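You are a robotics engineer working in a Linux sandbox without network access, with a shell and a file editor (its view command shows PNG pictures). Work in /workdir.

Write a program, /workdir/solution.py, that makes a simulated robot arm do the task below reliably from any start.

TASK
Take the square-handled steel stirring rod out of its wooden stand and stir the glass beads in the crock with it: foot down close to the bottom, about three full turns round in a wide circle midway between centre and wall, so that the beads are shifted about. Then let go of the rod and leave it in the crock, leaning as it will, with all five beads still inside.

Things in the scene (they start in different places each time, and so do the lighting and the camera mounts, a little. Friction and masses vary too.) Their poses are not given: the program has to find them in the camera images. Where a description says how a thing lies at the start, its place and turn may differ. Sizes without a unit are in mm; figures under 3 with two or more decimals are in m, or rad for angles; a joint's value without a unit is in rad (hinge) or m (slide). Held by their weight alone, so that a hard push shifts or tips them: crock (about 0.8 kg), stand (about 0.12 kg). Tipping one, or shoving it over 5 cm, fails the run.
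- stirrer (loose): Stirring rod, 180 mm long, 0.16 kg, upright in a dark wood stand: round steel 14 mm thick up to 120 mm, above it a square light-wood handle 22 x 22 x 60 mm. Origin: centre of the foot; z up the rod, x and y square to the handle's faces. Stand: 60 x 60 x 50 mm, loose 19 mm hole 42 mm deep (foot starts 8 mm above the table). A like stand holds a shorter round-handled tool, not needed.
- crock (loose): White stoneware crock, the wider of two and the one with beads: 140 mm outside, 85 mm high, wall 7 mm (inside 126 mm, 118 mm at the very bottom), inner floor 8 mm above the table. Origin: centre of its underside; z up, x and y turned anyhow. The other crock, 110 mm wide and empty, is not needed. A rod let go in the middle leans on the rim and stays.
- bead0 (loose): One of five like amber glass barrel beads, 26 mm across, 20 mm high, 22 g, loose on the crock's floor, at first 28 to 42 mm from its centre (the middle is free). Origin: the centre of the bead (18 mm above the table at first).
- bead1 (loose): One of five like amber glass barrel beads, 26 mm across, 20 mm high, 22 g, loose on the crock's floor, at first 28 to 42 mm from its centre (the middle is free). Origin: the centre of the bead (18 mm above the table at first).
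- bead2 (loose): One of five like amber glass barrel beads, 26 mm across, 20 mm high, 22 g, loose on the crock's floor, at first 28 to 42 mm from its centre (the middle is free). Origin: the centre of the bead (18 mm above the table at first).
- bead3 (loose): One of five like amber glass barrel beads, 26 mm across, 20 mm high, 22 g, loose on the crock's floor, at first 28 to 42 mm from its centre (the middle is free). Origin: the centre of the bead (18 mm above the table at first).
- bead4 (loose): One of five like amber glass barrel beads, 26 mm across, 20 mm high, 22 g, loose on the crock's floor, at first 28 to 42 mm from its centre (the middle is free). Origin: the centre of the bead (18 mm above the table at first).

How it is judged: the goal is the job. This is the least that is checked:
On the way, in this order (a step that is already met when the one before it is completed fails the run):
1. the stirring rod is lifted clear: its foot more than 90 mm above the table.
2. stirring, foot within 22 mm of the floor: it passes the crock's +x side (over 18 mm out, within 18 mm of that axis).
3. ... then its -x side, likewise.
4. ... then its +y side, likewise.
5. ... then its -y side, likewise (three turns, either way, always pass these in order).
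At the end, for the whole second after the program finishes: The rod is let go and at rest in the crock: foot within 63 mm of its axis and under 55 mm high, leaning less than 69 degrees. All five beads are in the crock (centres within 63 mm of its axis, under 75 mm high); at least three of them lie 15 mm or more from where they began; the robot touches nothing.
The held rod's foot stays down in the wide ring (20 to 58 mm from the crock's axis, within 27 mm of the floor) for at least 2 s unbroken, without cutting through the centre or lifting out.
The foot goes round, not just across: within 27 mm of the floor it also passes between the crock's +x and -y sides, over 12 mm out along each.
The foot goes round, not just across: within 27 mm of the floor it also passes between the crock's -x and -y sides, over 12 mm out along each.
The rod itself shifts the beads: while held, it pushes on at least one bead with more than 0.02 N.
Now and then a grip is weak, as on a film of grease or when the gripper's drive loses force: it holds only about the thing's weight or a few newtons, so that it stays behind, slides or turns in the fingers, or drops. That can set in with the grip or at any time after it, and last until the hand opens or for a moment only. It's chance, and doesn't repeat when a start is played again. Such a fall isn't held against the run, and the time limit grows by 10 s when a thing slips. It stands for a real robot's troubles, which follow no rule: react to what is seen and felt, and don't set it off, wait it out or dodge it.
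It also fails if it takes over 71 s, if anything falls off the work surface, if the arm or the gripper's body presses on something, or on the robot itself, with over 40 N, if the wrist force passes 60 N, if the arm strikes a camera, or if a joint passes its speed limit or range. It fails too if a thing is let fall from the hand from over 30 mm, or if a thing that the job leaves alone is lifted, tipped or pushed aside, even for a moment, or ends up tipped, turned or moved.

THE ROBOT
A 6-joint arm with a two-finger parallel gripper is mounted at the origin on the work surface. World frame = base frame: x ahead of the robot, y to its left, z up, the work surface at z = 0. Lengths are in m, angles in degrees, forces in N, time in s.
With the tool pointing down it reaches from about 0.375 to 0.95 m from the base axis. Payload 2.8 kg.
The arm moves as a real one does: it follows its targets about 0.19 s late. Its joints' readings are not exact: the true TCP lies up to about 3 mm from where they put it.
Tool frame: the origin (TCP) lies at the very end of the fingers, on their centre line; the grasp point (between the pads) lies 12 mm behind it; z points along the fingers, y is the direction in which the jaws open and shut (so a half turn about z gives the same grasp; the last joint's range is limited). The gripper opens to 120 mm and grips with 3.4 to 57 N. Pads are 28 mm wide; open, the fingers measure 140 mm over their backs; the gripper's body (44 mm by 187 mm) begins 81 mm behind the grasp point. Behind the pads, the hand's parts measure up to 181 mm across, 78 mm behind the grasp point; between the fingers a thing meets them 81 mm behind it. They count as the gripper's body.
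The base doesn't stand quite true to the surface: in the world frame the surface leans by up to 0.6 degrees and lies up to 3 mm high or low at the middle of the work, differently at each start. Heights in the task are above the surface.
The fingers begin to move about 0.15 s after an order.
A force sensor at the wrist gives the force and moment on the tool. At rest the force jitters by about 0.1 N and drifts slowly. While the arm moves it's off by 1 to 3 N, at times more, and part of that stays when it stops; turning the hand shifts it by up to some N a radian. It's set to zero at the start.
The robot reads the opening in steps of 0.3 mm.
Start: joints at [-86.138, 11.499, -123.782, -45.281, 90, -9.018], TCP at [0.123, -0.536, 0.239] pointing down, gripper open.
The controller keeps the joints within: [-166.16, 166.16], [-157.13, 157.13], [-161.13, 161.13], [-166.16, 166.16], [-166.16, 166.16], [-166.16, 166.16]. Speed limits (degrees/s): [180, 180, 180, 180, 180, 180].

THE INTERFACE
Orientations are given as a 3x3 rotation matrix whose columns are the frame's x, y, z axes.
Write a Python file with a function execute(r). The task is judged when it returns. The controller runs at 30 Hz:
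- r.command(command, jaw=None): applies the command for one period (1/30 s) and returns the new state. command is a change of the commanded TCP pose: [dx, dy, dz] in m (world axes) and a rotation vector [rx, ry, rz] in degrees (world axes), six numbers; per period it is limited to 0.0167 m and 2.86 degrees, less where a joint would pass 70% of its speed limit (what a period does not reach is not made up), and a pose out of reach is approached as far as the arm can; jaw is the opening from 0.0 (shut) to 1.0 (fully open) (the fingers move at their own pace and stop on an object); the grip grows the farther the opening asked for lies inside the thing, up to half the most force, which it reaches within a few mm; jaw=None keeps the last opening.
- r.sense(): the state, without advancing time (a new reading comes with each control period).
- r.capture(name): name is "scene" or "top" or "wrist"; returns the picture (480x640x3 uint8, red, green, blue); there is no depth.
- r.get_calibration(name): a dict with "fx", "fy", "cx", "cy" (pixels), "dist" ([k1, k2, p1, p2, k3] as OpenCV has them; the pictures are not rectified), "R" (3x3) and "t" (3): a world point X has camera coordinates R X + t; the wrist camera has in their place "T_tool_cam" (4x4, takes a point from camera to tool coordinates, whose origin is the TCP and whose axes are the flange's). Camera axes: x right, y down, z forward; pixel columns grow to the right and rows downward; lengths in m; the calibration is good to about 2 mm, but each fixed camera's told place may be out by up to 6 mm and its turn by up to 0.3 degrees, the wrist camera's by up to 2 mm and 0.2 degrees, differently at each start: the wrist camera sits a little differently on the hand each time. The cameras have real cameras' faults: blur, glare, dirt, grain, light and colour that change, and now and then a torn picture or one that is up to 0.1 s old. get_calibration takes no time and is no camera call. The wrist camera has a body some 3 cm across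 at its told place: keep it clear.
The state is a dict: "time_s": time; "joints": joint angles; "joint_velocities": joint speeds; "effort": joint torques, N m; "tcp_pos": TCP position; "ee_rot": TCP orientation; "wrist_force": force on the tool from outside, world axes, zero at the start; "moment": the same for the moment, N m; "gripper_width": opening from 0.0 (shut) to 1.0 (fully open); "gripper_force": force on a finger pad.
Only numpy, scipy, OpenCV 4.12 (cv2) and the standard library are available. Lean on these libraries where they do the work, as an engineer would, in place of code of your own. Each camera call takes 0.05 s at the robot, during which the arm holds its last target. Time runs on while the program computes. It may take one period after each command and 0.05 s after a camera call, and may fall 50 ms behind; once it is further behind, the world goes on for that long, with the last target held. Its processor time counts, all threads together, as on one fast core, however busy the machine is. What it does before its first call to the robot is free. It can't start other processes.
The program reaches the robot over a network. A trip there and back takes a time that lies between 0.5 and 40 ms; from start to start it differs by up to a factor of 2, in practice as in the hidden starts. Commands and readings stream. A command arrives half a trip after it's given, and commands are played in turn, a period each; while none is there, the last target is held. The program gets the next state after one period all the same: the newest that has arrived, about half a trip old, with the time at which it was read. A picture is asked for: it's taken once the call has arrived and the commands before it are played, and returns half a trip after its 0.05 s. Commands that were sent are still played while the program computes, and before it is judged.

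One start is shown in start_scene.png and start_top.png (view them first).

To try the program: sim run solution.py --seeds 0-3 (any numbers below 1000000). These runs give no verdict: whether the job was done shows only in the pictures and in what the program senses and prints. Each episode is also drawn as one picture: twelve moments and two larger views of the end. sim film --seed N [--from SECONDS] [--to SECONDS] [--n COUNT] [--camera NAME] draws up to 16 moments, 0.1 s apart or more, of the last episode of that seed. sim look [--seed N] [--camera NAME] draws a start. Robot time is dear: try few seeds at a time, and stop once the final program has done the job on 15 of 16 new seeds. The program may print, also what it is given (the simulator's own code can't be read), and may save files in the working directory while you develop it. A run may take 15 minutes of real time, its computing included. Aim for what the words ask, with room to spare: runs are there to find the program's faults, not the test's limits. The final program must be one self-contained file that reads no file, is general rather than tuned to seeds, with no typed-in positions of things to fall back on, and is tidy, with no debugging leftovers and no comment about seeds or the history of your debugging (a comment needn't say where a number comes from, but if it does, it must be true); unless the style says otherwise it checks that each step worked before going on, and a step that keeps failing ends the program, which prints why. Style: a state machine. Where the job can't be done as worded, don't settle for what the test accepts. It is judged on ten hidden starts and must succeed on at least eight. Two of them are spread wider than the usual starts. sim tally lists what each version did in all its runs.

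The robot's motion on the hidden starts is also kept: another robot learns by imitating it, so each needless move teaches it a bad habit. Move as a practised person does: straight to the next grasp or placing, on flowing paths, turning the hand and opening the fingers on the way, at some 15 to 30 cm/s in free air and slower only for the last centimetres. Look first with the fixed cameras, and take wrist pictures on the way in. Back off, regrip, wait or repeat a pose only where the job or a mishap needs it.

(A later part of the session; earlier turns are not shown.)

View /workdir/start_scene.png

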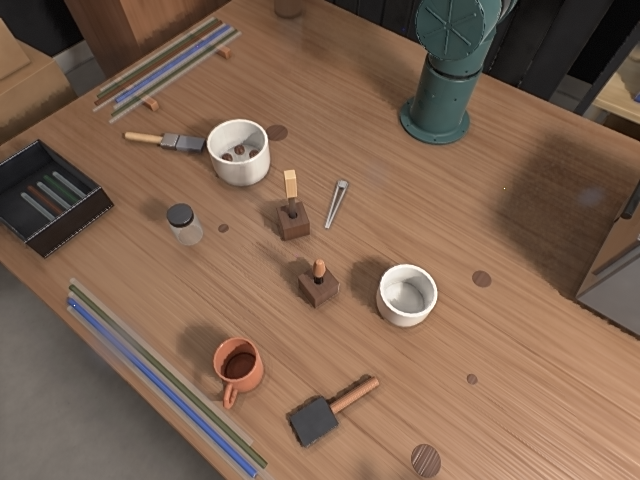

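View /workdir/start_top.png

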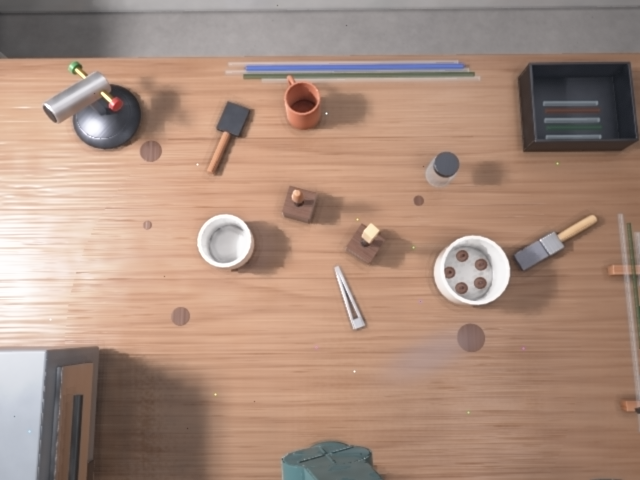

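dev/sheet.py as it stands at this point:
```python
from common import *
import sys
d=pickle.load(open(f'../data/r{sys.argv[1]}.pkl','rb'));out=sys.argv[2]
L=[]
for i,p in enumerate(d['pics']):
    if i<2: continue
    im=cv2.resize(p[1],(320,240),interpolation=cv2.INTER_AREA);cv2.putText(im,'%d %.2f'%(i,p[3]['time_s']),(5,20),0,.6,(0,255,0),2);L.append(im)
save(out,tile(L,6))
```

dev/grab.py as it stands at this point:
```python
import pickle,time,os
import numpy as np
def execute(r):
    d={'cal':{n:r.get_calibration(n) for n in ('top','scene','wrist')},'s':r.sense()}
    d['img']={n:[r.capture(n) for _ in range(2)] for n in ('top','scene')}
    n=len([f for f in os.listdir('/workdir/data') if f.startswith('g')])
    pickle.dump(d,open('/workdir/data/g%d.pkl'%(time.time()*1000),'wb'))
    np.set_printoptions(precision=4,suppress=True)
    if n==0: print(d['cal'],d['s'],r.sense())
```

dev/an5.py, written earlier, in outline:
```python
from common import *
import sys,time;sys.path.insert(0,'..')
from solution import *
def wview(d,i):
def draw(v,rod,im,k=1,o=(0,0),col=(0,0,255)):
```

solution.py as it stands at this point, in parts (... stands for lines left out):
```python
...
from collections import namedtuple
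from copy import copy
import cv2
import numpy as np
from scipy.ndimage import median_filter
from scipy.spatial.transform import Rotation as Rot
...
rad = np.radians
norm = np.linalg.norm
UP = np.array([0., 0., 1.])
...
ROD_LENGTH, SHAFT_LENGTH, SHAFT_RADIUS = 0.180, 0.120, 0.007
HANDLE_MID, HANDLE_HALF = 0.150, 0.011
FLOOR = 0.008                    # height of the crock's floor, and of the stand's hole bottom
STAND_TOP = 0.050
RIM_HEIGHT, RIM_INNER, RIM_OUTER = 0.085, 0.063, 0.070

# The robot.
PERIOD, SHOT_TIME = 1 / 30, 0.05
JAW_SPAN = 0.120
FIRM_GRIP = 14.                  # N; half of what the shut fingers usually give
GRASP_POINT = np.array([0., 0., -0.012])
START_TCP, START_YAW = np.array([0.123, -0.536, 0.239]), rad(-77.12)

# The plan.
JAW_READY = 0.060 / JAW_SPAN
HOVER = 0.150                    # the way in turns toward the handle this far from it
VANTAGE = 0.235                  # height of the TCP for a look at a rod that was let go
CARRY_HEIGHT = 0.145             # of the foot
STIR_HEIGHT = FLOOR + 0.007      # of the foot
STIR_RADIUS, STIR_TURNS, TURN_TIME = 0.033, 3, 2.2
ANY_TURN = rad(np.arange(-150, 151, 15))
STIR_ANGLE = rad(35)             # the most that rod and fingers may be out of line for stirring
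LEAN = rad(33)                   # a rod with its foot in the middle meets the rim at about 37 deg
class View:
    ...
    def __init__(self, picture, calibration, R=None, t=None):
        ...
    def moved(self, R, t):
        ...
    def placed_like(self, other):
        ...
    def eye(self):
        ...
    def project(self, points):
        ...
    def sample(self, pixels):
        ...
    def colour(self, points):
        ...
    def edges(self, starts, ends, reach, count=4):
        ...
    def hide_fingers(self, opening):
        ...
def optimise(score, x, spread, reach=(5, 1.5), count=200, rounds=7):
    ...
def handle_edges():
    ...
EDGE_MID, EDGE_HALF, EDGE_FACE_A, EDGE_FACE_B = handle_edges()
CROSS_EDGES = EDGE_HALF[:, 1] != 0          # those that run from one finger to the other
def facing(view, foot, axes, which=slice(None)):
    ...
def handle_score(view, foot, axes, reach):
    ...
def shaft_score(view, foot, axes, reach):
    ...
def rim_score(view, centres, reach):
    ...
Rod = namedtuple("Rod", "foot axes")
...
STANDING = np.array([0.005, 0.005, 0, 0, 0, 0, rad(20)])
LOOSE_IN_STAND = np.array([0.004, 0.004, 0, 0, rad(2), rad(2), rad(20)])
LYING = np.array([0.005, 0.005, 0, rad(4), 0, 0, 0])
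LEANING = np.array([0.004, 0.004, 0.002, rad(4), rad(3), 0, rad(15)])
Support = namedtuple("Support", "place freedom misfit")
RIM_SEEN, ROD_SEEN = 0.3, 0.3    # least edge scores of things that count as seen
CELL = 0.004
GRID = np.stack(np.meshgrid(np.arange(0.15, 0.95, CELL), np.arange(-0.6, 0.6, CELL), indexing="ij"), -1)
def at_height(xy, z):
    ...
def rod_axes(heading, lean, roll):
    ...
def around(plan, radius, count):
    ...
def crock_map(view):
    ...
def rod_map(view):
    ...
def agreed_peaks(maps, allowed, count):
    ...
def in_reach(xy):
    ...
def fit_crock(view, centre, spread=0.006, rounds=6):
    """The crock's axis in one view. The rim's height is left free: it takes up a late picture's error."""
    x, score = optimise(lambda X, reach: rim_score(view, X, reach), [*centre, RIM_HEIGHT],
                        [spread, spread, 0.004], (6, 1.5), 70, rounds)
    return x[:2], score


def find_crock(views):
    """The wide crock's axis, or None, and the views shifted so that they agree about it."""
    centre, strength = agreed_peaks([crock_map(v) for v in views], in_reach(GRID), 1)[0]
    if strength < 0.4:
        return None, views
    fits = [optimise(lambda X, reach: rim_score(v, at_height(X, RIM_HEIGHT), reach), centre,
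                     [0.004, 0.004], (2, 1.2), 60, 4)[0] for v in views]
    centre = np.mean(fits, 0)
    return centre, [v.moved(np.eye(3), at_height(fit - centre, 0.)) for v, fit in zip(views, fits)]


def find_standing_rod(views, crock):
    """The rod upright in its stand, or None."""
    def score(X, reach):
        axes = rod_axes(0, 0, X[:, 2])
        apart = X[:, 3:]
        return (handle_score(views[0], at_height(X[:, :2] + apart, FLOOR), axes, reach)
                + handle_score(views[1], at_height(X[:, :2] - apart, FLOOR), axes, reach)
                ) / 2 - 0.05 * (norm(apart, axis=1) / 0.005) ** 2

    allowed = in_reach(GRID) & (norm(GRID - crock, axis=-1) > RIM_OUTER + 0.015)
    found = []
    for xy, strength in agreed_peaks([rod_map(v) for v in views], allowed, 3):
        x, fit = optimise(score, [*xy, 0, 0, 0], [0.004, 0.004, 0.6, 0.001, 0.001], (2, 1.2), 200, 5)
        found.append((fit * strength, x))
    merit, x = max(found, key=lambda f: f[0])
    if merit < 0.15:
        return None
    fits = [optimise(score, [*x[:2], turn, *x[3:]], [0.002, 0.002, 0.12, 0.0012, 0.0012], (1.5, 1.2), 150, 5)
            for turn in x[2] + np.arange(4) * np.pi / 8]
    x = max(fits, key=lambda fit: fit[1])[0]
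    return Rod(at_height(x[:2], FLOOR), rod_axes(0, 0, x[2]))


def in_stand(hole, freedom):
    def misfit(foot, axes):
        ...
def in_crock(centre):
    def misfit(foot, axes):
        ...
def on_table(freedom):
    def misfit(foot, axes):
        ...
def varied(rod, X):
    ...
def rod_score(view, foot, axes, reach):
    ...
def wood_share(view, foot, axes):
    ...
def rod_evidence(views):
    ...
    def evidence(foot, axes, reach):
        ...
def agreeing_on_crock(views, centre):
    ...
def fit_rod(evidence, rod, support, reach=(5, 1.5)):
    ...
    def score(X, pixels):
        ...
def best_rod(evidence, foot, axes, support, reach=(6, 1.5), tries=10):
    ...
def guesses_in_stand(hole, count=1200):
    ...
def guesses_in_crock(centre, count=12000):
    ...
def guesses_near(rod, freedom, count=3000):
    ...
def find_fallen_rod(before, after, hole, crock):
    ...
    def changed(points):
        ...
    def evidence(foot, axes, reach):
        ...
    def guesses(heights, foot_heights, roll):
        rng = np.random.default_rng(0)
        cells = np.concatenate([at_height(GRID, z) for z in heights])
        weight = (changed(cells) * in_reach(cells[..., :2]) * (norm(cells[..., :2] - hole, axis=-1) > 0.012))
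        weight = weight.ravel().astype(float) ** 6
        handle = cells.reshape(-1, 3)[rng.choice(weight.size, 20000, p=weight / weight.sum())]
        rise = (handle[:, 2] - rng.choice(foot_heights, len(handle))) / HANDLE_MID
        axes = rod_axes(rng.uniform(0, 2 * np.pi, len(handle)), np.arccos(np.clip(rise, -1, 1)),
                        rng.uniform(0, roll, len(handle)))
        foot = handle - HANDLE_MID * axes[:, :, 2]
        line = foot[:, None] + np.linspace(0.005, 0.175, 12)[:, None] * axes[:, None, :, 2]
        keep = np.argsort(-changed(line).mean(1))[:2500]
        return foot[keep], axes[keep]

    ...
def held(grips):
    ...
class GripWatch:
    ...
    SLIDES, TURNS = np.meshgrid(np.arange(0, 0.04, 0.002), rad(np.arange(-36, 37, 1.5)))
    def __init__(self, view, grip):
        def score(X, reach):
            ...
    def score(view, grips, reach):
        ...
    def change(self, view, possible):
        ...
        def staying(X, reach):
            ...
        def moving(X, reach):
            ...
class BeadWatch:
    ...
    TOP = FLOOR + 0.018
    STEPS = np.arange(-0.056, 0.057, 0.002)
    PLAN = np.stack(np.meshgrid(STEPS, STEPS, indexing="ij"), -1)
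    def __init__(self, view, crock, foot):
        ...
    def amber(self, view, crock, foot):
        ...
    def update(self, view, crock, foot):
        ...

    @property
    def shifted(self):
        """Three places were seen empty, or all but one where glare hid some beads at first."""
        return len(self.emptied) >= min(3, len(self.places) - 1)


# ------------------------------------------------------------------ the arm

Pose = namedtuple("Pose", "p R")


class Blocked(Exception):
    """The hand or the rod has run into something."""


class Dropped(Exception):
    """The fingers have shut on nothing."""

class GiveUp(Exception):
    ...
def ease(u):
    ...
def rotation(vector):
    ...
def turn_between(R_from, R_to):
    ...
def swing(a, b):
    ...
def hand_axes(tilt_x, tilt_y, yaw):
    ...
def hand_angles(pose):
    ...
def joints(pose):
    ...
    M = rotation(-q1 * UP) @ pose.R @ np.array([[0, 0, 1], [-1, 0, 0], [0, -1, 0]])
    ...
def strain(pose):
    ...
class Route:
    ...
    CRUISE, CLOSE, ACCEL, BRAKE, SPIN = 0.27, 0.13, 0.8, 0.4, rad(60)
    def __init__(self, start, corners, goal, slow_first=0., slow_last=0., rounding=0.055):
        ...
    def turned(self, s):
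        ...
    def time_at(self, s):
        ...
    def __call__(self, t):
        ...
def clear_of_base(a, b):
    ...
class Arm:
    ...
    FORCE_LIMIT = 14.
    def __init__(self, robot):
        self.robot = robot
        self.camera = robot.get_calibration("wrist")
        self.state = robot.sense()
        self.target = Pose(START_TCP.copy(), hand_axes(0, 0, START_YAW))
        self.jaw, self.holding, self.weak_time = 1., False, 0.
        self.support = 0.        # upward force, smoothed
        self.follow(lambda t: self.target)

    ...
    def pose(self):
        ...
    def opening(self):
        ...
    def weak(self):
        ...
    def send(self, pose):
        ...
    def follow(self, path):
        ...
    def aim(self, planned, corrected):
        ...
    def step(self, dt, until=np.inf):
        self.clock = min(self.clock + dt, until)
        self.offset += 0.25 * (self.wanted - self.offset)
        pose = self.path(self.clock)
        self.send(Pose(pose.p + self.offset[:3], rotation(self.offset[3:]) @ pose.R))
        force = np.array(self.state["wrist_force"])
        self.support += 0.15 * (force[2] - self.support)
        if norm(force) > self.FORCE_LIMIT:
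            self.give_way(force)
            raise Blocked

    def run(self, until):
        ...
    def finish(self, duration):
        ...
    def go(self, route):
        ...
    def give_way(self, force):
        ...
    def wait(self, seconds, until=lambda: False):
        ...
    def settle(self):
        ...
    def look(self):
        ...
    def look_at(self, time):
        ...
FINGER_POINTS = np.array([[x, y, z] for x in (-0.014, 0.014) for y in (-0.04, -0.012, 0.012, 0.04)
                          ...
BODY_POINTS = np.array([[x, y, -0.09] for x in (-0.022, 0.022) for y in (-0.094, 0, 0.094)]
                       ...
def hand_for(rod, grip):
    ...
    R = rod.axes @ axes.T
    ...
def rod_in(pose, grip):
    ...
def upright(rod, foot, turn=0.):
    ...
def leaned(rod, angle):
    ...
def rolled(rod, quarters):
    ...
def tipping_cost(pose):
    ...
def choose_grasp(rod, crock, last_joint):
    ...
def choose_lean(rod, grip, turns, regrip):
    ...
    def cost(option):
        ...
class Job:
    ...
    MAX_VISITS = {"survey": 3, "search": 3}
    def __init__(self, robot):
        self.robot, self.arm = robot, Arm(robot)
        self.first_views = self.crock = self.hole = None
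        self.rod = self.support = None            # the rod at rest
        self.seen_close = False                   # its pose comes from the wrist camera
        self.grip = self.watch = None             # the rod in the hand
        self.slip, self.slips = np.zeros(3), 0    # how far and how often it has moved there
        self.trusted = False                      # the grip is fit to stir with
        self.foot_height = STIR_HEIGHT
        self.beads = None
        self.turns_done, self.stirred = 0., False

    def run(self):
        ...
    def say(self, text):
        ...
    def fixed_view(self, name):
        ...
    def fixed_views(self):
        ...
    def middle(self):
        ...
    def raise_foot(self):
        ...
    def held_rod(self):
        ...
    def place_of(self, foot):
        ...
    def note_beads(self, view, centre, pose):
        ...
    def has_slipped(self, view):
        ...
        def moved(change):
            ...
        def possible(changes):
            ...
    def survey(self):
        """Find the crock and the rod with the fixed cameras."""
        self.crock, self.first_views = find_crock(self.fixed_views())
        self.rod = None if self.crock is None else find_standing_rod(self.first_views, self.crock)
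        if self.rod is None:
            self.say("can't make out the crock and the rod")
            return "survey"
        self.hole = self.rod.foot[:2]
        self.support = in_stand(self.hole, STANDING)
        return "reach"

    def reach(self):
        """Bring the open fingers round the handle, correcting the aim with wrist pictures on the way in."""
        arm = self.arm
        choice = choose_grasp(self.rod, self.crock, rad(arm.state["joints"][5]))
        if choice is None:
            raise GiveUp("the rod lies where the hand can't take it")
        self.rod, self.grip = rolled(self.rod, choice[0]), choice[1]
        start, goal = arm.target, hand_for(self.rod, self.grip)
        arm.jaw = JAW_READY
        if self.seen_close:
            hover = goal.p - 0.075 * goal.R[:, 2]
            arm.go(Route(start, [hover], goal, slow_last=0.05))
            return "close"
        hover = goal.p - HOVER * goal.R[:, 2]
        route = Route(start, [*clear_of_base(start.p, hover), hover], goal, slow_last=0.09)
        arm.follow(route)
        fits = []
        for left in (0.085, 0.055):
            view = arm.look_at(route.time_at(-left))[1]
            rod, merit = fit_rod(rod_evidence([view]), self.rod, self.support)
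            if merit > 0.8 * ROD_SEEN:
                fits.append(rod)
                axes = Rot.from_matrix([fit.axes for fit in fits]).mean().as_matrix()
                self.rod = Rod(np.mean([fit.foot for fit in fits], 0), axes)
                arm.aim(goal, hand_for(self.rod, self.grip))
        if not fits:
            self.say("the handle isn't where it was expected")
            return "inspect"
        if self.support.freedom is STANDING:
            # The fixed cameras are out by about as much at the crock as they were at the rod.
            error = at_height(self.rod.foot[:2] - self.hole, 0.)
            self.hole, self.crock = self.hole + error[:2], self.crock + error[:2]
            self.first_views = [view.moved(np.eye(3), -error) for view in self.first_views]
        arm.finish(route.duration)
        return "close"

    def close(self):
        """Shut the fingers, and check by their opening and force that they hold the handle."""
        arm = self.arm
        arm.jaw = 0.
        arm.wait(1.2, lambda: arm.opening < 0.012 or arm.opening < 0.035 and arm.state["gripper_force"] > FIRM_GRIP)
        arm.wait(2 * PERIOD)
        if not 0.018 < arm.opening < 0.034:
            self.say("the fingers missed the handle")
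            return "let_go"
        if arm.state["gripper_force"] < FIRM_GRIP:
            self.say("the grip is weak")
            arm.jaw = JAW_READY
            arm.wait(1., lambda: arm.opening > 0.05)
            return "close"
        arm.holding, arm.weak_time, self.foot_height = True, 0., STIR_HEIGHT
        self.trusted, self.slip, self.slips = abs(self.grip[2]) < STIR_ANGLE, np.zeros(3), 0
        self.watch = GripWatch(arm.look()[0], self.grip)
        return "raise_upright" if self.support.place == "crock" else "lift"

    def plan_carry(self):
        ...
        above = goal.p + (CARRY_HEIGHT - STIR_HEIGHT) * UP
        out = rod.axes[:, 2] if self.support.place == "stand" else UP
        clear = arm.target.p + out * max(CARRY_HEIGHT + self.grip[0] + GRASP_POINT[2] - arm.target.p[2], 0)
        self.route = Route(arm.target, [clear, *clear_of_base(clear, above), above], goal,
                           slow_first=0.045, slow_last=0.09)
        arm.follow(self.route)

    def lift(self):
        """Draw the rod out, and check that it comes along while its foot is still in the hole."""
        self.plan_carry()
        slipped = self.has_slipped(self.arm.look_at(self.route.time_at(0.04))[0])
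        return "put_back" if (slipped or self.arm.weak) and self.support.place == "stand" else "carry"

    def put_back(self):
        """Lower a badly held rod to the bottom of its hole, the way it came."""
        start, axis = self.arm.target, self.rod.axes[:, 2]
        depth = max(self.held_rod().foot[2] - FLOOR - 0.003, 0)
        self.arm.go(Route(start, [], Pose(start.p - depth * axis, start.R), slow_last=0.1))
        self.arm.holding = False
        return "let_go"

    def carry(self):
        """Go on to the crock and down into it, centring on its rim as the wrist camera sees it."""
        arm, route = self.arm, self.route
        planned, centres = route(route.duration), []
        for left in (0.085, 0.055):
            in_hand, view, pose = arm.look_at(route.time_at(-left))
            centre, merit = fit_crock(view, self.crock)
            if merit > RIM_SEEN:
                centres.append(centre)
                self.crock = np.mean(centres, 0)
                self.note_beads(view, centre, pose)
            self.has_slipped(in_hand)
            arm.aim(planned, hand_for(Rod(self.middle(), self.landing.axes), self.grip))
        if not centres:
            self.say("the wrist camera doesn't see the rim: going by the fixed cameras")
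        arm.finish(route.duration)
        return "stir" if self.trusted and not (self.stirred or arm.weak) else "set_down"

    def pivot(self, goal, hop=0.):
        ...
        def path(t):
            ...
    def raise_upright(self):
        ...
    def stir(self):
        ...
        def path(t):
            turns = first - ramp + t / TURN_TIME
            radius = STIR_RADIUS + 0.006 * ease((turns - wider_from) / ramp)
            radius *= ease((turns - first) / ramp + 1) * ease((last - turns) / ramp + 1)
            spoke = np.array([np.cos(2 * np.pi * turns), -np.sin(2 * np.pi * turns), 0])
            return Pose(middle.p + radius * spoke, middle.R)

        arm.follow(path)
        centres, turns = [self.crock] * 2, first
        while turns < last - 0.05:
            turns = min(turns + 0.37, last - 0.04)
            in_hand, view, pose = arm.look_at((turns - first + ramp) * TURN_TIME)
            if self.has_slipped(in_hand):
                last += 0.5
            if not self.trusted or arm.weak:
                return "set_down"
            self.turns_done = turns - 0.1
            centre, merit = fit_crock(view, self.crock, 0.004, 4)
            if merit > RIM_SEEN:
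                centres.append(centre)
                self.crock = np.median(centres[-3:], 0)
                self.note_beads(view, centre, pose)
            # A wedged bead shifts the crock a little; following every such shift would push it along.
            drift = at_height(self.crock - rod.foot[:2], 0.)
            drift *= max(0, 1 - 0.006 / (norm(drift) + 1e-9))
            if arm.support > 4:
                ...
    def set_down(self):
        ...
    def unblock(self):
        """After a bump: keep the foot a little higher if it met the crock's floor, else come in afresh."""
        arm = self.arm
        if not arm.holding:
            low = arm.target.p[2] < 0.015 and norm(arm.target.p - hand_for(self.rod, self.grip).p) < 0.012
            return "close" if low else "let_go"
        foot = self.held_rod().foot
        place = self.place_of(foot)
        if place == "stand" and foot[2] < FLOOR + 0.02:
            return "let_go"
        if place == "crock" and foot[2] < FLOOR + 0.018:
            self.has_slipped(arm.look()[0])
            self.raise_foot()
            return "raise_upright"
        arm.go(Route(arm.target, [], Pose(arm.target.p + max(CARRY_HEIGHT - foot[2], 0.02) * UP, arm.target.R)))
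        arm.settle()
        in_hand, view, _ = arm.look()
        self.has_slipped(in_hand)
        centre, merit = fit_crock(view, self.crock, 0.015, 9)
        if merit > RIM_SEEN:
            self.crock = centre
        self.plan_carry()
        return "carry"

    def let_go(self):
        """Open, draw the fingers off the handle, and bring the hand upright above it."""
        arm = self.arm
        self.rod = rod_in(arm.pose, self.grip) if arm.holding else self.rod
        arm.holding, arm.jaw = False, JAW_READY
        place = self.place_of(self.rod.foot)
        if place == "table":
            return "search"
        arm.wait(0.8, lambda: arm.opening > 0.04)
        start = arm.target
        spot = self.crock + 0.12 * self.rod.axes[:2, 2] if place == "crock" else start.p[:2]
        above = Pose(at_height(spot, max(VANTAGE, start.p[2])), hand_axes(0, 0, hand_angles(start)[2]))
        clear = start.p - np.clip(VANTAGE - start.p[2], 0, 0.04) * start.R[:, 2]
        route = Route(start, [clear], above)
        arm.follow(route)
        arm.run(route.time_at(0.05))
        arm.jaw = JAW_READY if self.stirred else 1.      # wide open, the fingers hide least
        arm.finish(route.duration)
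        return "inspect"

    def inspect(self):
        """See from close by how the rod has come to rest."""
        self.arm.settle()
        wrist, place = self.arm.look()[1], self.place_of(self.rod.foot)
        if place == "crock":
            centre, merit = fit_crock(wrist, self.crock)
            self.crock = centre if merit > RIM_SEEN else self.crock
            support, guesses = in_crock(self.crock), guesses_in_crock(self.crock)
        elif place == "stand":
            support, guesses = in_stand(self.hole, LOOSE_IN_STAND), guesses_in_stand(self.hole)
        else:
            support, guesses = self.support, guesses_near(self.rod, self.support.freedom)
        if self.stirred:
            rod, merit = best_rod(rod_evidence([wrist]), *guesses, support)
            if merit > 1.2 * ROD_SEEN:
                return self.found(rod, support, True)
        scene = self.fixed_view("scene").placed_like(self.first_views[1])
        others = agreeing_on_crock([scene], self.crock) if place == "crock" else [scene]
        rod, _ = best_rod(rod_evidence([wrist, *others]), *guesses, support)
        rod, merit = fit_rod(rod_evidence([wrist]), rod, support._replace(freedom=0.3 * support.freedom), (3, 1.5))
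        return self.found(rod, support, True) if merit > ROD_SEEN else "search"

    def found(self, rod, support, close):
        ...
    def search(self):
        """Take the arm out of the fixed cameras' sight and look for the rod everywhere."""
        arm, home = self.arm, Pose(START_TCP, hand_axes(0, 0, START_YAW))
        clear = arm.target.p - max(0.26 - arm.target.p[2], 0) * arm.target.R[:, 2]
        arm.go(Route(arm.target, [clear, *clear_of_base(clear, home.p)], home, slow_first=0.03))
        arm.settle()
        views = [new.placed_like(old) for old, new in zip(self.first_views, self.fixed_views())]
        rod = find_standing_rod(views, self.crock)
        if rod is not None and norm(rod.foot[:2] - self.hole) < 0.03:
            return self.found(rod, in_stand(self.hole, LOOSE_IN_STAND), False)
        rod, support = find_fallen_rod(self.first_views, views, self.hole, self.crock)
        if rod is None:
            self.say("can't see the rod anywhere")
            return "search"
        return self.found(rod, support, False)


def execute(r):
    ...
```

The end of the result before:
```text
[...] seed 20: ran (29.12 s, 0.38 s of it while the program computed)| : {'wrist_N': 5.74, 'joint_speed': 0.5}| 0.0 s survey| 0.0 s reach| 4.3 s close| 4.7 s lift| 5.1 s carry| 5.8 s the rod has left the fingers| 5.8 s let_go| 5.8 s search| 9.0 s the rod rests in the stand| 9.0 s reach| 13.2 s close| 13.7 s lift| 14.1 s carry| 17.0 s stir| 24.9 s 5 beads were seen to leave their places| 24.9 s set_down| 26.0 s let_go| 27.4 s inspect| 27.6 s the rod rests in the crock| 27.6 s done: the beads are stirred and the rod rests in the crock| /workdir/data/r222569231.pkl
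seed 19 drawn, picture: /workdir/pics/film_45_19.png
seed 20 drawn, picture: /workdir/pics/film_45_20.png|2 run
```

```bash
cd /workdir/dev; python3 sheet.py 222427763 m1.png; sim tally | tail -8
```

View /workdir/m1.png

View /workdir/pics/film_43_17.png

View /workdir/pics/film_36_12.png

```text
version 10, dev/f_b.py: 1 runs, on seeds 12; peak wrist force 7 N, highest fall 111 mm, largest shift of a thing to be left alone 5 mm
version 11, dev/f_c.py: 1 runs, on seeds 13; peak wrist force 6 N, highest fall 1 mm, largest shift of a thing to be left alone 4 mm
version 12, dev/f_d.py: 1 runs, on seeds 16; peak wrist force 4 N, highest fall 0 mm, largest shift of a thing to be left alone 4 mm
version 13, dev/f_e.py: 2 runs, on seeds 17-18; peak wrist force 4 N, highest fall 112 mm, largest shift of a thing to be left alone 7 mm
version 14, dev/f_a.py: 1 runs, on seeds 15; peak wrist force 3 N, highest fall 0 mm, largest shift of a thing to be left alone 5 mm
version 15, dev/f_e.py: 2 runs, on seeds 17-18; peak wrist force 5 N, highest fall 118 mm, largest shift of a thing to be left alone 5 mm
version 16, dev/f_g.py: 2 runs, on seeds 19-20; peak wrist force 6 N, highest fall 46 mm, largest shift of a thing to be left alone 13 mm
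The program as it stands hasn't run.
```

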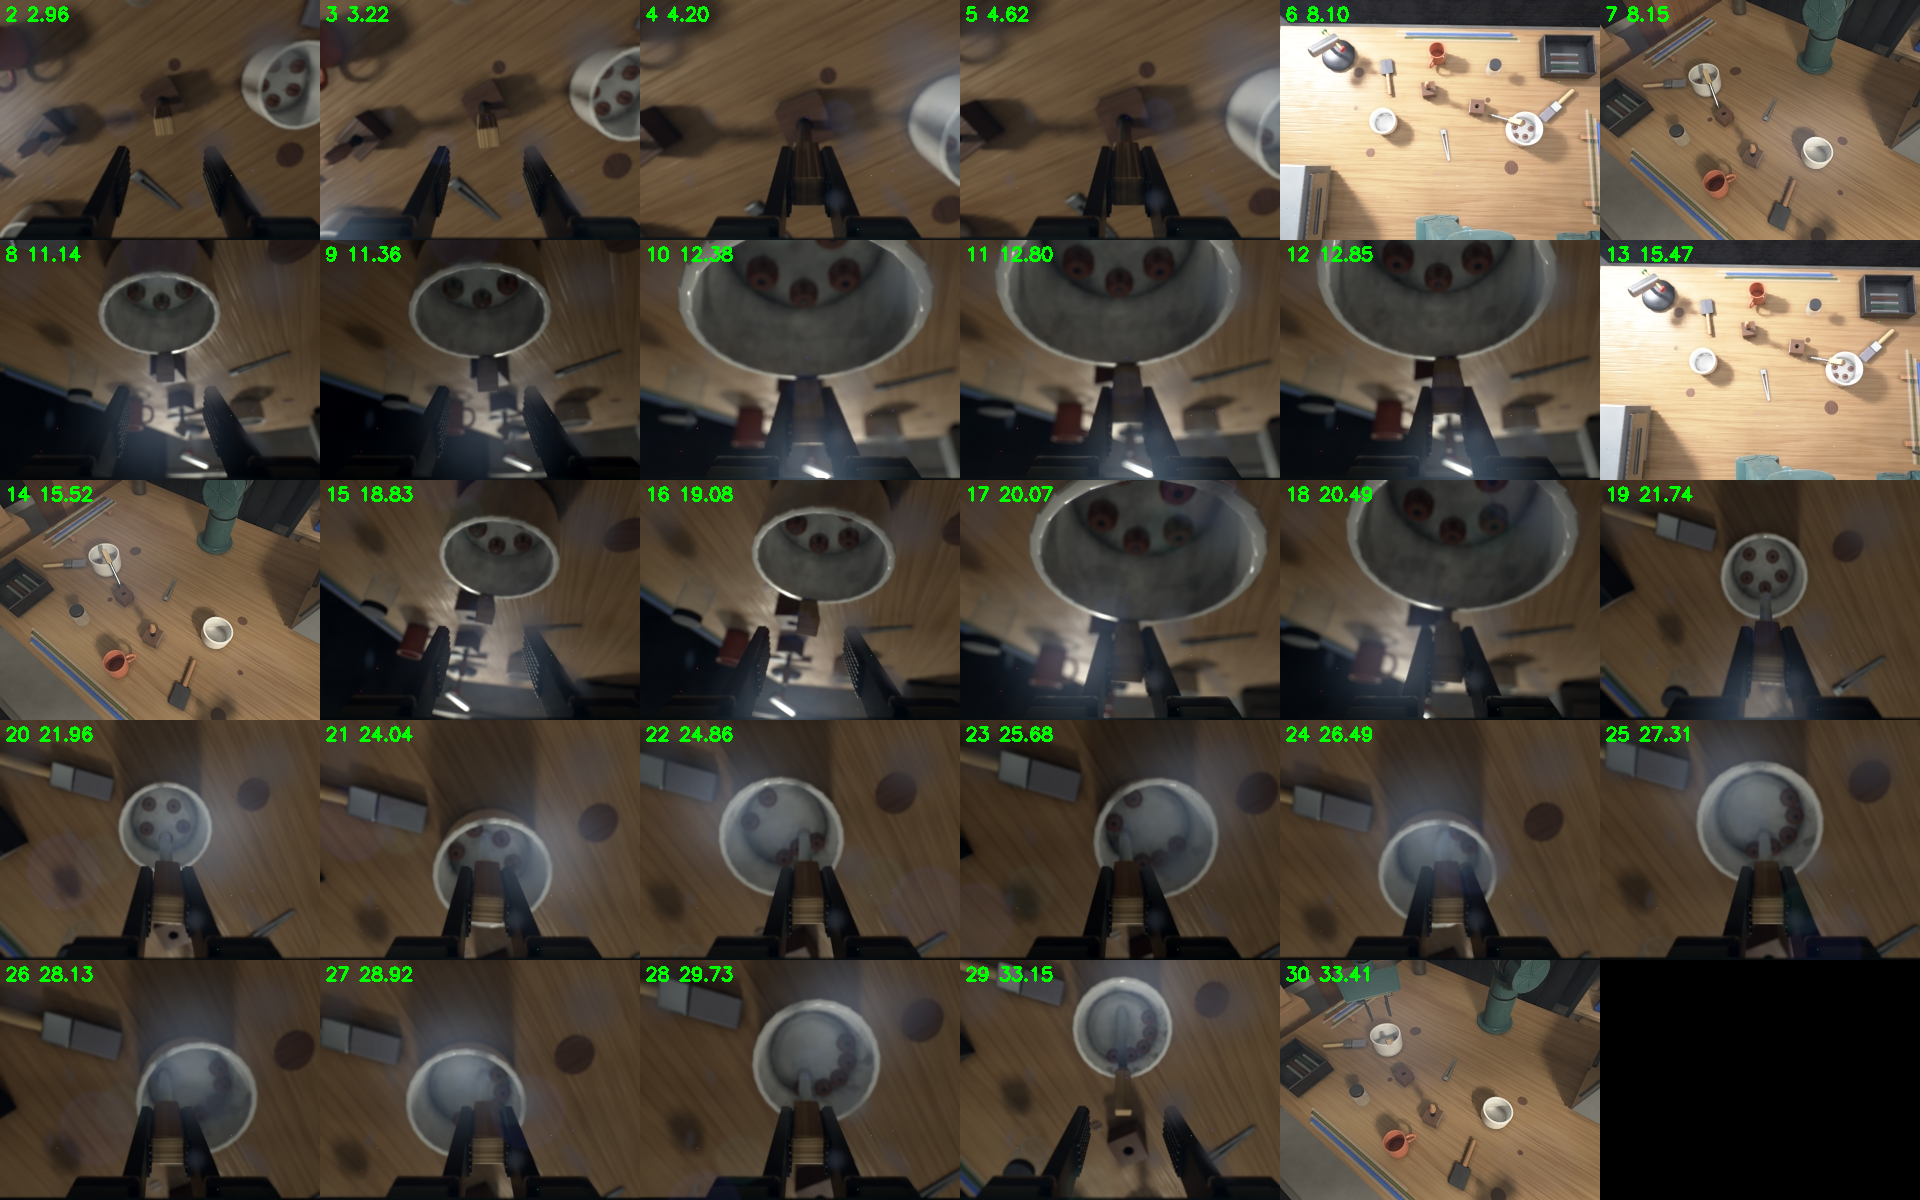

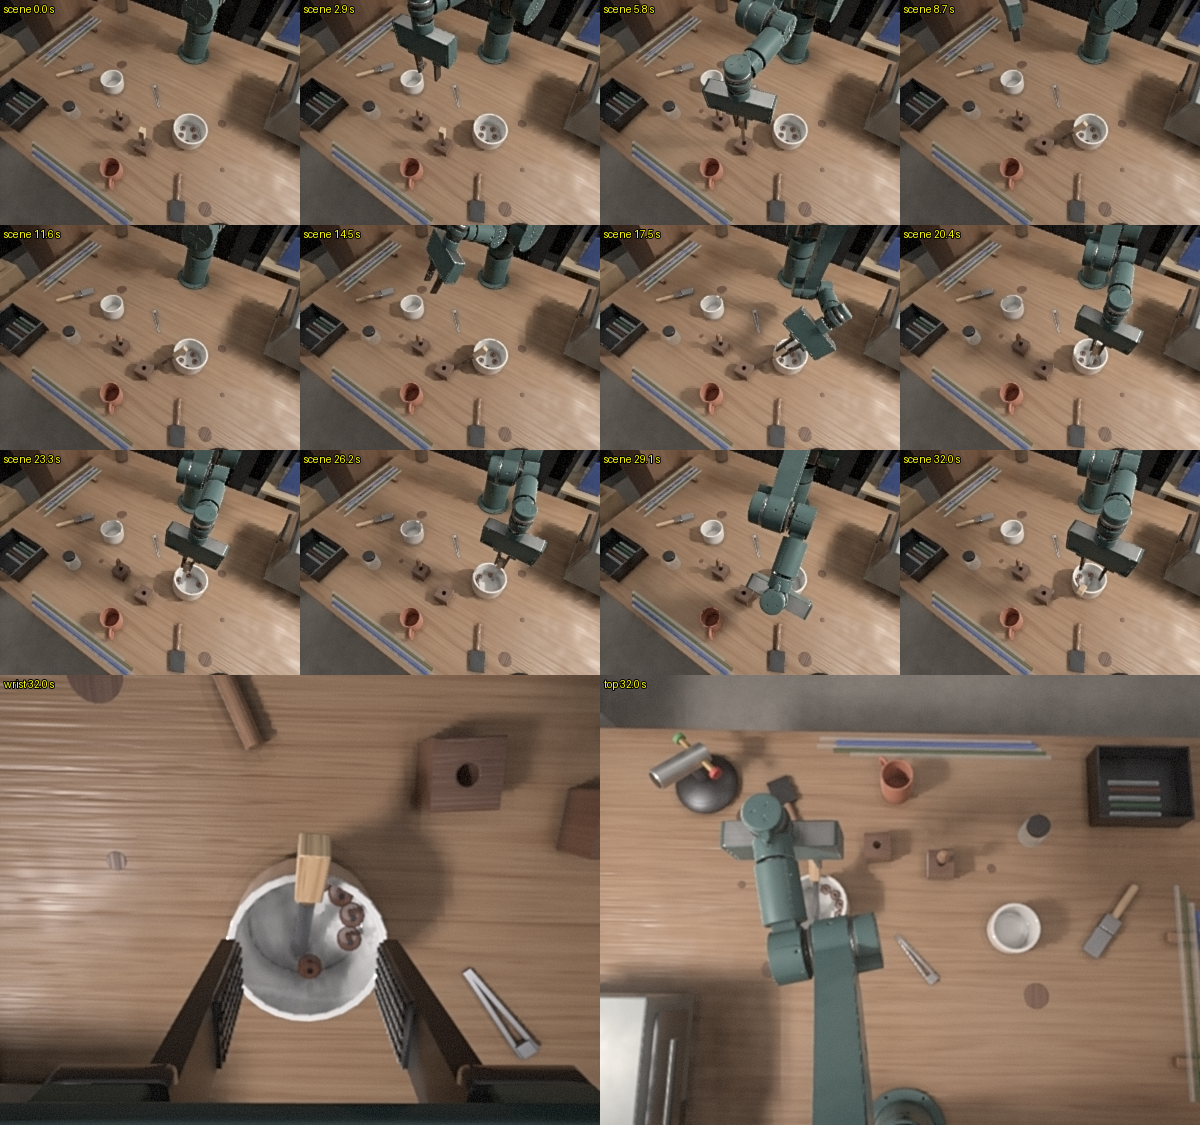

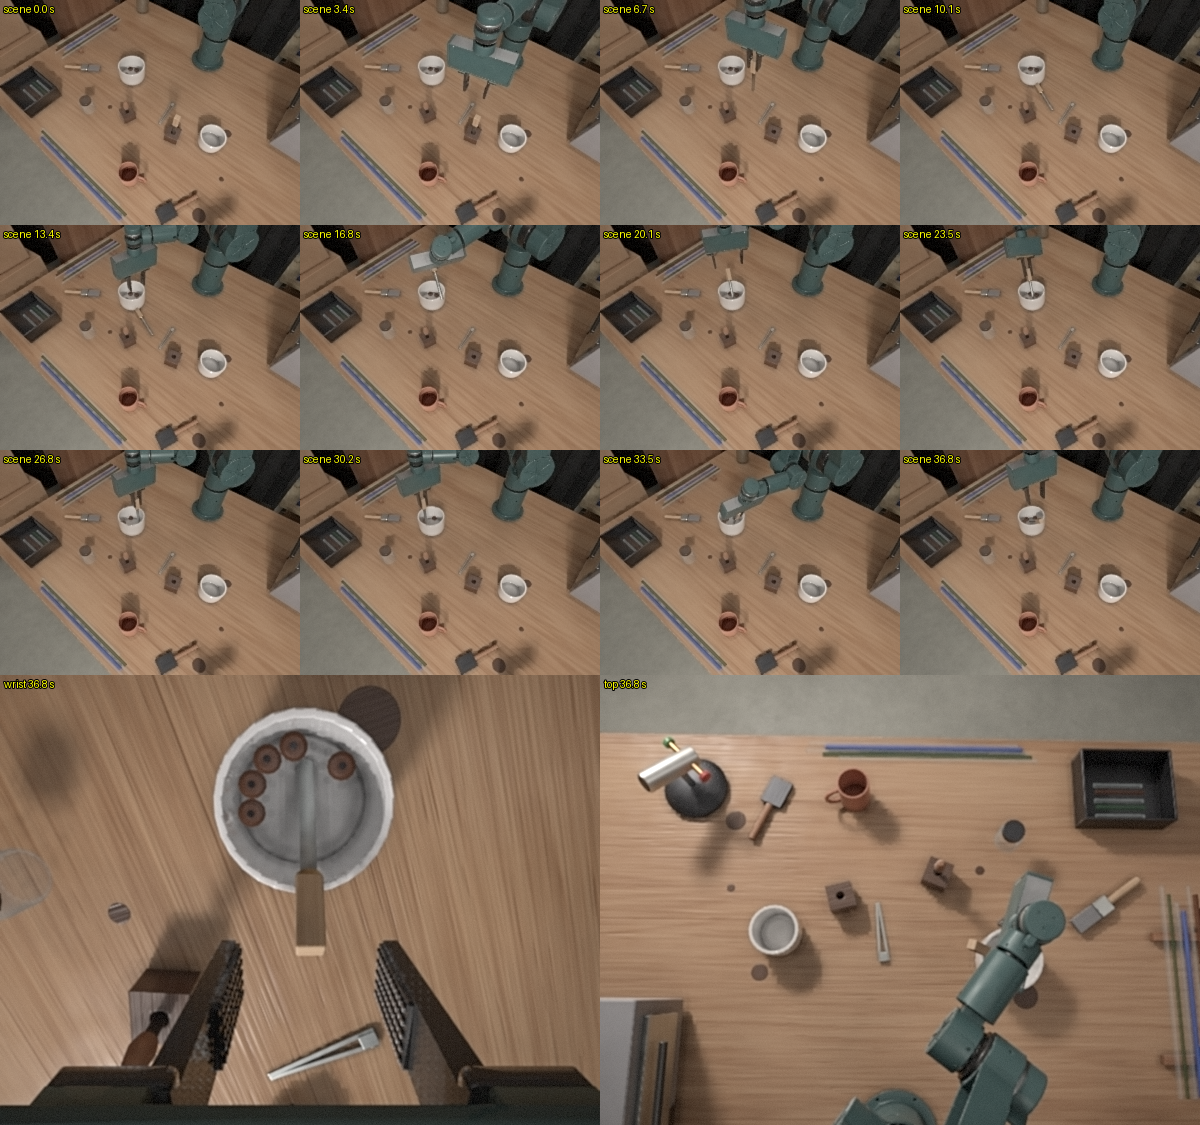

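```bash
cd /workdir; python3 - <<'E'
s=open('solution.py').read()
def rep(a,b):
    global s
    assert s.count(a)==1,(s.count(a),a)
    s=s.replace(a,b)
def between(a,b,new):
    global s
    i=s.index(a);j=s.index(b,i);s=s[:i]+new+s[j:]
s=s.replace("self.support += 0.15 * (force[2] - self.support)","self.upward += 0.15 * (force[2] - self.upward)").replace("self.support = 0.        # upward force, smoothed","self.upward = 0.         # the upward force on the hand, smoothed").replace("arm.support > 4","arm.upward > 4")
between("    def lift(self):","    def carry(self):",'''    def lift(self):
        """Draw the rod out, and check that it comes along while it can still be put back."""
        self.plan_carry()
        slipped = self.has_slipped(self.arm.look_at(self.route.time_at(0.04))[0])
        return "put_back" if slipped or self.arm.weak else "carry"

    def put_back(self):
        """Lower a badly held rod the way it came, less what it has slid."""
        start = self.arm.target
        way = self.route(0).p - start.p
        share = np.clip((self.held_rod().foot[2] - self.rod.foot[2] - 0.003) / norm(way), 0, 1)
        self.arm.go(Route(start, [], Pose(start.p + share * way, start.R), slow_last=0.1))
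        self.arm.holding = False
        return "let_go"

''')
rep('''        self.rod = rod_in(arm.pose, self.grip) if arm.holding else self.rod
        arm.holding, arm.jaw = False, JAW_READY
        place = self.place_of(self.rod.foot)
        if place == "table":
            return "search"
''','''        was_held, arm.holding, arm.jaw = arm.holding, False, JAW_READY
        self.rod = rod_in(arm.pose, self.grip) if was_held else self.rod
        place = self.place_of(self.rod.foot)
        if was_held and place == "table":
            return "search"
''')
rep('''            self.say("the fingers missed the handle")
''','''            self.say("the fingers missed the handle")
            self.misses += 1
''')
rep('''        arm.finish(route.duration)
        return "inspect"
''','''        arm.finish(route.duration)
        return "inspect" if self.misses < 2 else "search"
''')
rep('''        arm, home = self.arm, Pose(START_TCP, hand_axes(0, 0, START_YAW))
''','''        arm, home, self.misses = self.arm, HOME, 0
''')
rep("arm.holding, arm.weak_time, self.foot_height = True, 0., STIR_HEIGHT","arm.holding, arm.weak_time, self.foot_height, self.misses = True, 0., STIR_HEIGHT, 0")
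rep('''        arm.settle()
        views = [new''','''        arm.settle()
        if self.watch is None:
            self.decoys.append(self.hole)
            return "survey"
        views = [new''')
rep("rod = find_standing_rod(views, self.crock)\n        if rod is not None and","rod = find_standing_rod(views, self.crock, self.decoys)\n        if rod is not None and")
rep("find_standing_rod(self.first_views, self.crock)","find_standing_rod(self.first_views, self.crock, self.decoys)")
rep('''def find_standing_rod(views, crock):
    """The rod upright in its stand, or None."""''','''def find_standing_rod(views, crock, decoys):
    """The rod upright in its stand, or None. `decoys` are places where a close look showed no rod."""''')
rep("        found.append((fit * strength, x))","        doubted = any(norm(xy - decoy) < 0.02 for decoy in decoys)\n        found.append((fit * strength * (0.6 if doubted else 1), x))")
rep('''        self.seen_close = False ''','''        self.decoys, self.misses = [], 0          # where it was sought in vain; grasps missed in a row
        self.seen_close = False ''')
rep('''        self.support = in_stand(self.hole, STANDING)
''','''        self.support, self.seen_close = in_stand(self.hole, STANDING), False
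''')
rep("weight = weight.ravel().astype(float) ** 6","weight = weight.ravel().astype(float) ** 6 + 1e-30")
rep('''Pose = namedtuple("Pose", "p R")

''','')
rep('''START_TCP, START_YAW = np.array([0.123, -0.536, 0.239]), rad(-77.12)
''','''Pose = namedtuple("Pose", "p R")
HOME = Pose(np.array([0.123, -0.536, 0.239]),        # the robot's stated start pose
            Rot.from_euler("xz", [180, -77.12], degrees=True).as_matrix())
''')
rep("self.target = Pose(START_TCP.copy(), hand_axes(0, 0, START_YAW))","self.target = HOME")
s=s.replace("arm, home, self.misses = self.arm, HOME, 0","arm, self.misses = self.arm, 0").replace("home.p)], home,","HOME.p)], HOME,")
s=s.replace("# ------------------------------------------------------------------ the arm\n\n\n","# ------------------------------------------------------------------ the arm\n\n")
open('solution.py','w').write(s)
E
sim run dev/grab.py --seeds 100-131 | grep -c ran
cd dev; cat > an14.py <<'E'
from an5 import *
import solution as S
print(abs(HOME.R-hand_axes(0,0,rad(-77.12))).max())
src=open('../solution.py').read().replace("    merit, x = max(found, key=lambda f: f[0])\n    if merit < 0.15","    print(np.round([f[0] for f in found],2),end=' ')\n    merit, x = max(found, key=lambda f: f[0])\n    if merit < 0.15").replace("    if strength < 0.4:","    print(round(strength,2),end=' ')\n    if strength < 0.4:")
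G={};exec(src,G);L=[]
for d in starts():
    ys=[]
    for k in (0,1):
        c,V=G['find_crock']([G['View'](d['img'][n][k],d['cal'][n]) for n in('top','scene')]);r=G['find_standing_rod'](V,c,[]);ys.append(np.degrees(np.arctan2(r.axes[1,0],r.axes[0,0]))%90)
    print(c.round(2),r.foot[:2].round(2),np.round(ys))
    u=V[1].project(r.foot[None]+[0,0,.13])[0].astype(int)-32;im=cv2.resize(d['img']['scene'][1][u[1]:u[1]+64,u[0]:u[0]+64],None,fx=3,fy=3);draw(V[1],r,im,3,u);L.append(im)
save('m1.png',tile(L,10))
E
OMP_NUM_THREADS=1 python3 an14.py
```

View /workdir/m1.png

```text
32
1.2246467991473532e-16
0.87 [0.4  0.16 0.18] 0.88 [0.49 0.19 0.17] [0.46 0.25] [0.62 0.2 ] [80. 81.]
0.96 [0.45 0.16 0.1 ] 0.96 [0.43 0.16 0.12] [ 0.41 -0.34] [0.7  0.15] [17. 18.]
0.99 [0.58 0.18 0.15] 0.99 [0.57 0.19 0.15] [0.48 0.23] [ 0.67 -0.01] [48. 48.]
0.92 [0.52 0.16 0.14] 0.92 [0.52 0.16 0.16] [ 0.42 -0.21] [ 0.64 -0.09] [17. 17.]
1.0 [0.46 0.12 0.16] 1.0 [0.44 0.13 0.13] [0.5  0.13] [ 0.69 -0.06] [26. 26.]
0.98 [0.46 0.18 0.18] 0.97 [0.42 0.18 0.19] [ 0.54 -0.12] [0.56 0.14] [15. 15.]
0.99 [0.66 0.16 0.11] 0.99 [0.66 0.16 0.15] [0.43 0.29] [ 0.65 -0.15] [64. 64.]
0.99 [0.55 0.19 0.16] 0.99 [0.58 0.19 0.14] [0.42 0.18] [0.65 0.12] [8. 9.]
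1.0 [0.53 0.22 0.16] 1.0 [0.52 0.22 0.16] [ 0.49 -0.3 ] [0.66 0.03] [56. 56.]
0.99 [0.41 0.1  0.12] 0.99 [0.42 0.11 0.13] [ 0.5  -0.13] [ 0.67 -0.02] [ 2. 88.]
0.98 [0.51 0.15 0.12] 0.98 [0.51 0.15 0.12] [0.55 0.22] [ 0.57 -0.1 ] [47. 47.]
0.92 [0.43 0.15 0.11] 0.85 [0.43 0.09 0.09] [0.36 0.28] [0.53 0.01] [38. 37.]
0.98 [0.28 0.14 0.1 ] 0.98 [0.33 0.14 0.1 ] [ 0.38 -0.25] [0.53 0.14] [18. 18.]
0.99 [0.48 0.15 0.18] 0.99 [0.49 0.13 0.16] [ 0.39 -0.31] [0.64 0.06] [12. 14.]
0.99 [0.53 0.23 0.22] 0.99 [0.5  0.2  0.18] [ 0.59 -0.18] [ 0.69 -0.01] [65. 67.]
0.98 [0.51 0.12 0.1 ] 0.98 [0.4  0.12 0.1 ] [0.48 0.25] [ 0.6  -0.08] [60. 59.]
0.9 [0.55 0.17 0.1 ] 0.9 [0.55 0.16 0.1 ] [ 0.41 -0.25] [ 0.55 -0.01] [53. 53.]
0.97 [0.58 0.16 0.1 ] 0.97 [0.61 0.16 0.1 ] [ 0.41 -0.25] [ 0.6  -0.12] [90.  0.]
0.95 [0.65 0.18 0.1 ] 0.95 [0.64 0.18 0.1 ] [0.49 0.27] [ 0.5  -0.02] [64. 64.]
0.92 [0.54 0.19 0.18] 0.92 [0.53 0.17 0.18] [0.45 0.33] [0.63 0.09] [20. 20.]
0.99 [0.61 0.17 0.22] 0.99 [0.6  0.24 0.17] [ 0.52 -0.27] [ 0.67 -0.08] [64. 64.]
0.94 [0.6  0.15 0.12] 0.94 [0.57 0.15 0.13] [0.46 0.23] [0.56 0.12] [56. 56.]
0.78 [0.5  0.16 0.15] 0.78 [0.5  0.14 0.17] [0.59 0.3 ] [ 0.71 -0.06] [74. 74.]
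0.92 [0.54 0.17 0.16] 0.92 [0.57 0.17 0.16] [0.5  0.33] [0.64 0.17] [13. 13.]
0.95 [0.49 0.18 0.12] 0.95 [0.49 0.18 0.12] [0.52 0.27] [0.67 0.06] [78. 77.]
0.9 [0.41 0.15 0.2 ] 0.91 [0.46 0.15 0.17] [ 0.58 -0.33] [0.54 0.16] [29. 29.]
0.87 [0.35 0.16 0.1 ] 0.87 [0.39 0.16 0.14] [ 0.51 -0.28] [ 0.64 -0.03] [54. 54.]
0.96 [0.6  0.23 0.11] 0.96 [0.6  0.21 0.12] [0.52 0.24] [ 0.5  -0.06] [67. 67.]
0.94 [0.45 0.24 0.17] 0.94 [0.59 0.24 0.21] [0.48 0.22] [ 0.62 -0.02] [63. 54.]
0.96 [0.55 0.17 0.12] 0.96 [0.54 0.17 0.12] [0.48 0.13] [ 0.61 -0.21] [70. 69.]
0.95 [0.48 0.16 0.18] 0.95 [0.48 0.18 0.16] [ 0.4  -0.27] [ 0.66 -0.1 ] [59. 59.]
0.94 [0.49 0.15 0.09] 0.93 [0.48 0.14 0.09] [ 0.48 -0.15] [ 0.66 -0.16] [27. 27.]
0.93 [0.27 0.1  0.08] 0.93 [0.39 0.1  0.08] [0.51 0.29] [0.71 0.04] [60. 57.]
0.99 [0.56 0.18 0.16] 0.99 [0.55 0.22 0.17] [0.4  0.23] [0.56 0.17] [5. 4.]
0.98 [0.34 0.13 0.12] 0.98 [0.36 0.12 0.13] [ 0.36 -0.34] [0.54 0.01] [7. 8.]
0.95 [0.26 0.18 0.17] 0.95 [0.35 0.18 0.15] [0.54 0.2 ] [ 0.5  -0.15] [49. 49.]
0.96 [0.47 0.18 0.13] 0.96 [0.48 0.18 0.14] [0.49 0.24] [ 0.67 -0.19] [70. 70.]
0.89 [0.64 0.18 0.08] 0.88 [0.64 0.23 0.09] [0.59 0.25] [ 0.62 -0.11] [1. 2.]
0.91 [0.41 0.22 0.12] 0.9 [0.4  0.22 0.13] [0.59 0.25] [ 0.55 -0.18] [84. 83.]
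0.97 [0.21 0.26 0.16] 0.97 [0.23 0.28 0.16] [ 0.51 -0.23] [ 0.65 -0.09] [59. 54.]
0.92 [0.54 0.17 0.11] 0.92 [0.45 0.14 0.15] [ 0.57 -0.14] [0.73 0.02] [27. 27.]
0.98 [0.16 0.15 0.34] 0.98 [0.15 0.16 0.34] [0.55 0.31] [ 0.52 -0.14] [78. 78.]
0.92 [0.4  0.19 0.13] 0.92 [0.4  0.15 0.13] [0.44 0.34] [0.68 0.12] [5. 5.]
0.99 [0.61 0.14 0.07] 0.99 [0.61 0.16 0.09] [0.38 0.31] [ 0.6  -0.03] [12. 11.]
0.98 [0.37 0.16 0.15] 0.98 [0.4  0.12 0.15] [ 0.55 -0.32] [ 0.59 -0.16] [46. 44.]
0.97 [0.17 0.18 0.33] 0.96 [0.47 0.19 0.17] [ 0.49 -0.22] [ 0.58 -0.08] [52. 51.]
0.97 [0.42 0.16 0.14] 0.97 [0.43 0.16 0.14] [ 0.53 -0.35] [ 0.71 -0.06] [86. 86.]
0.88 [0.59 0.22 0.11] 0.87 [0.58 0.22 0.08] [0.44 0.21] [ 0.65 -0.21] [74. 74.]
```

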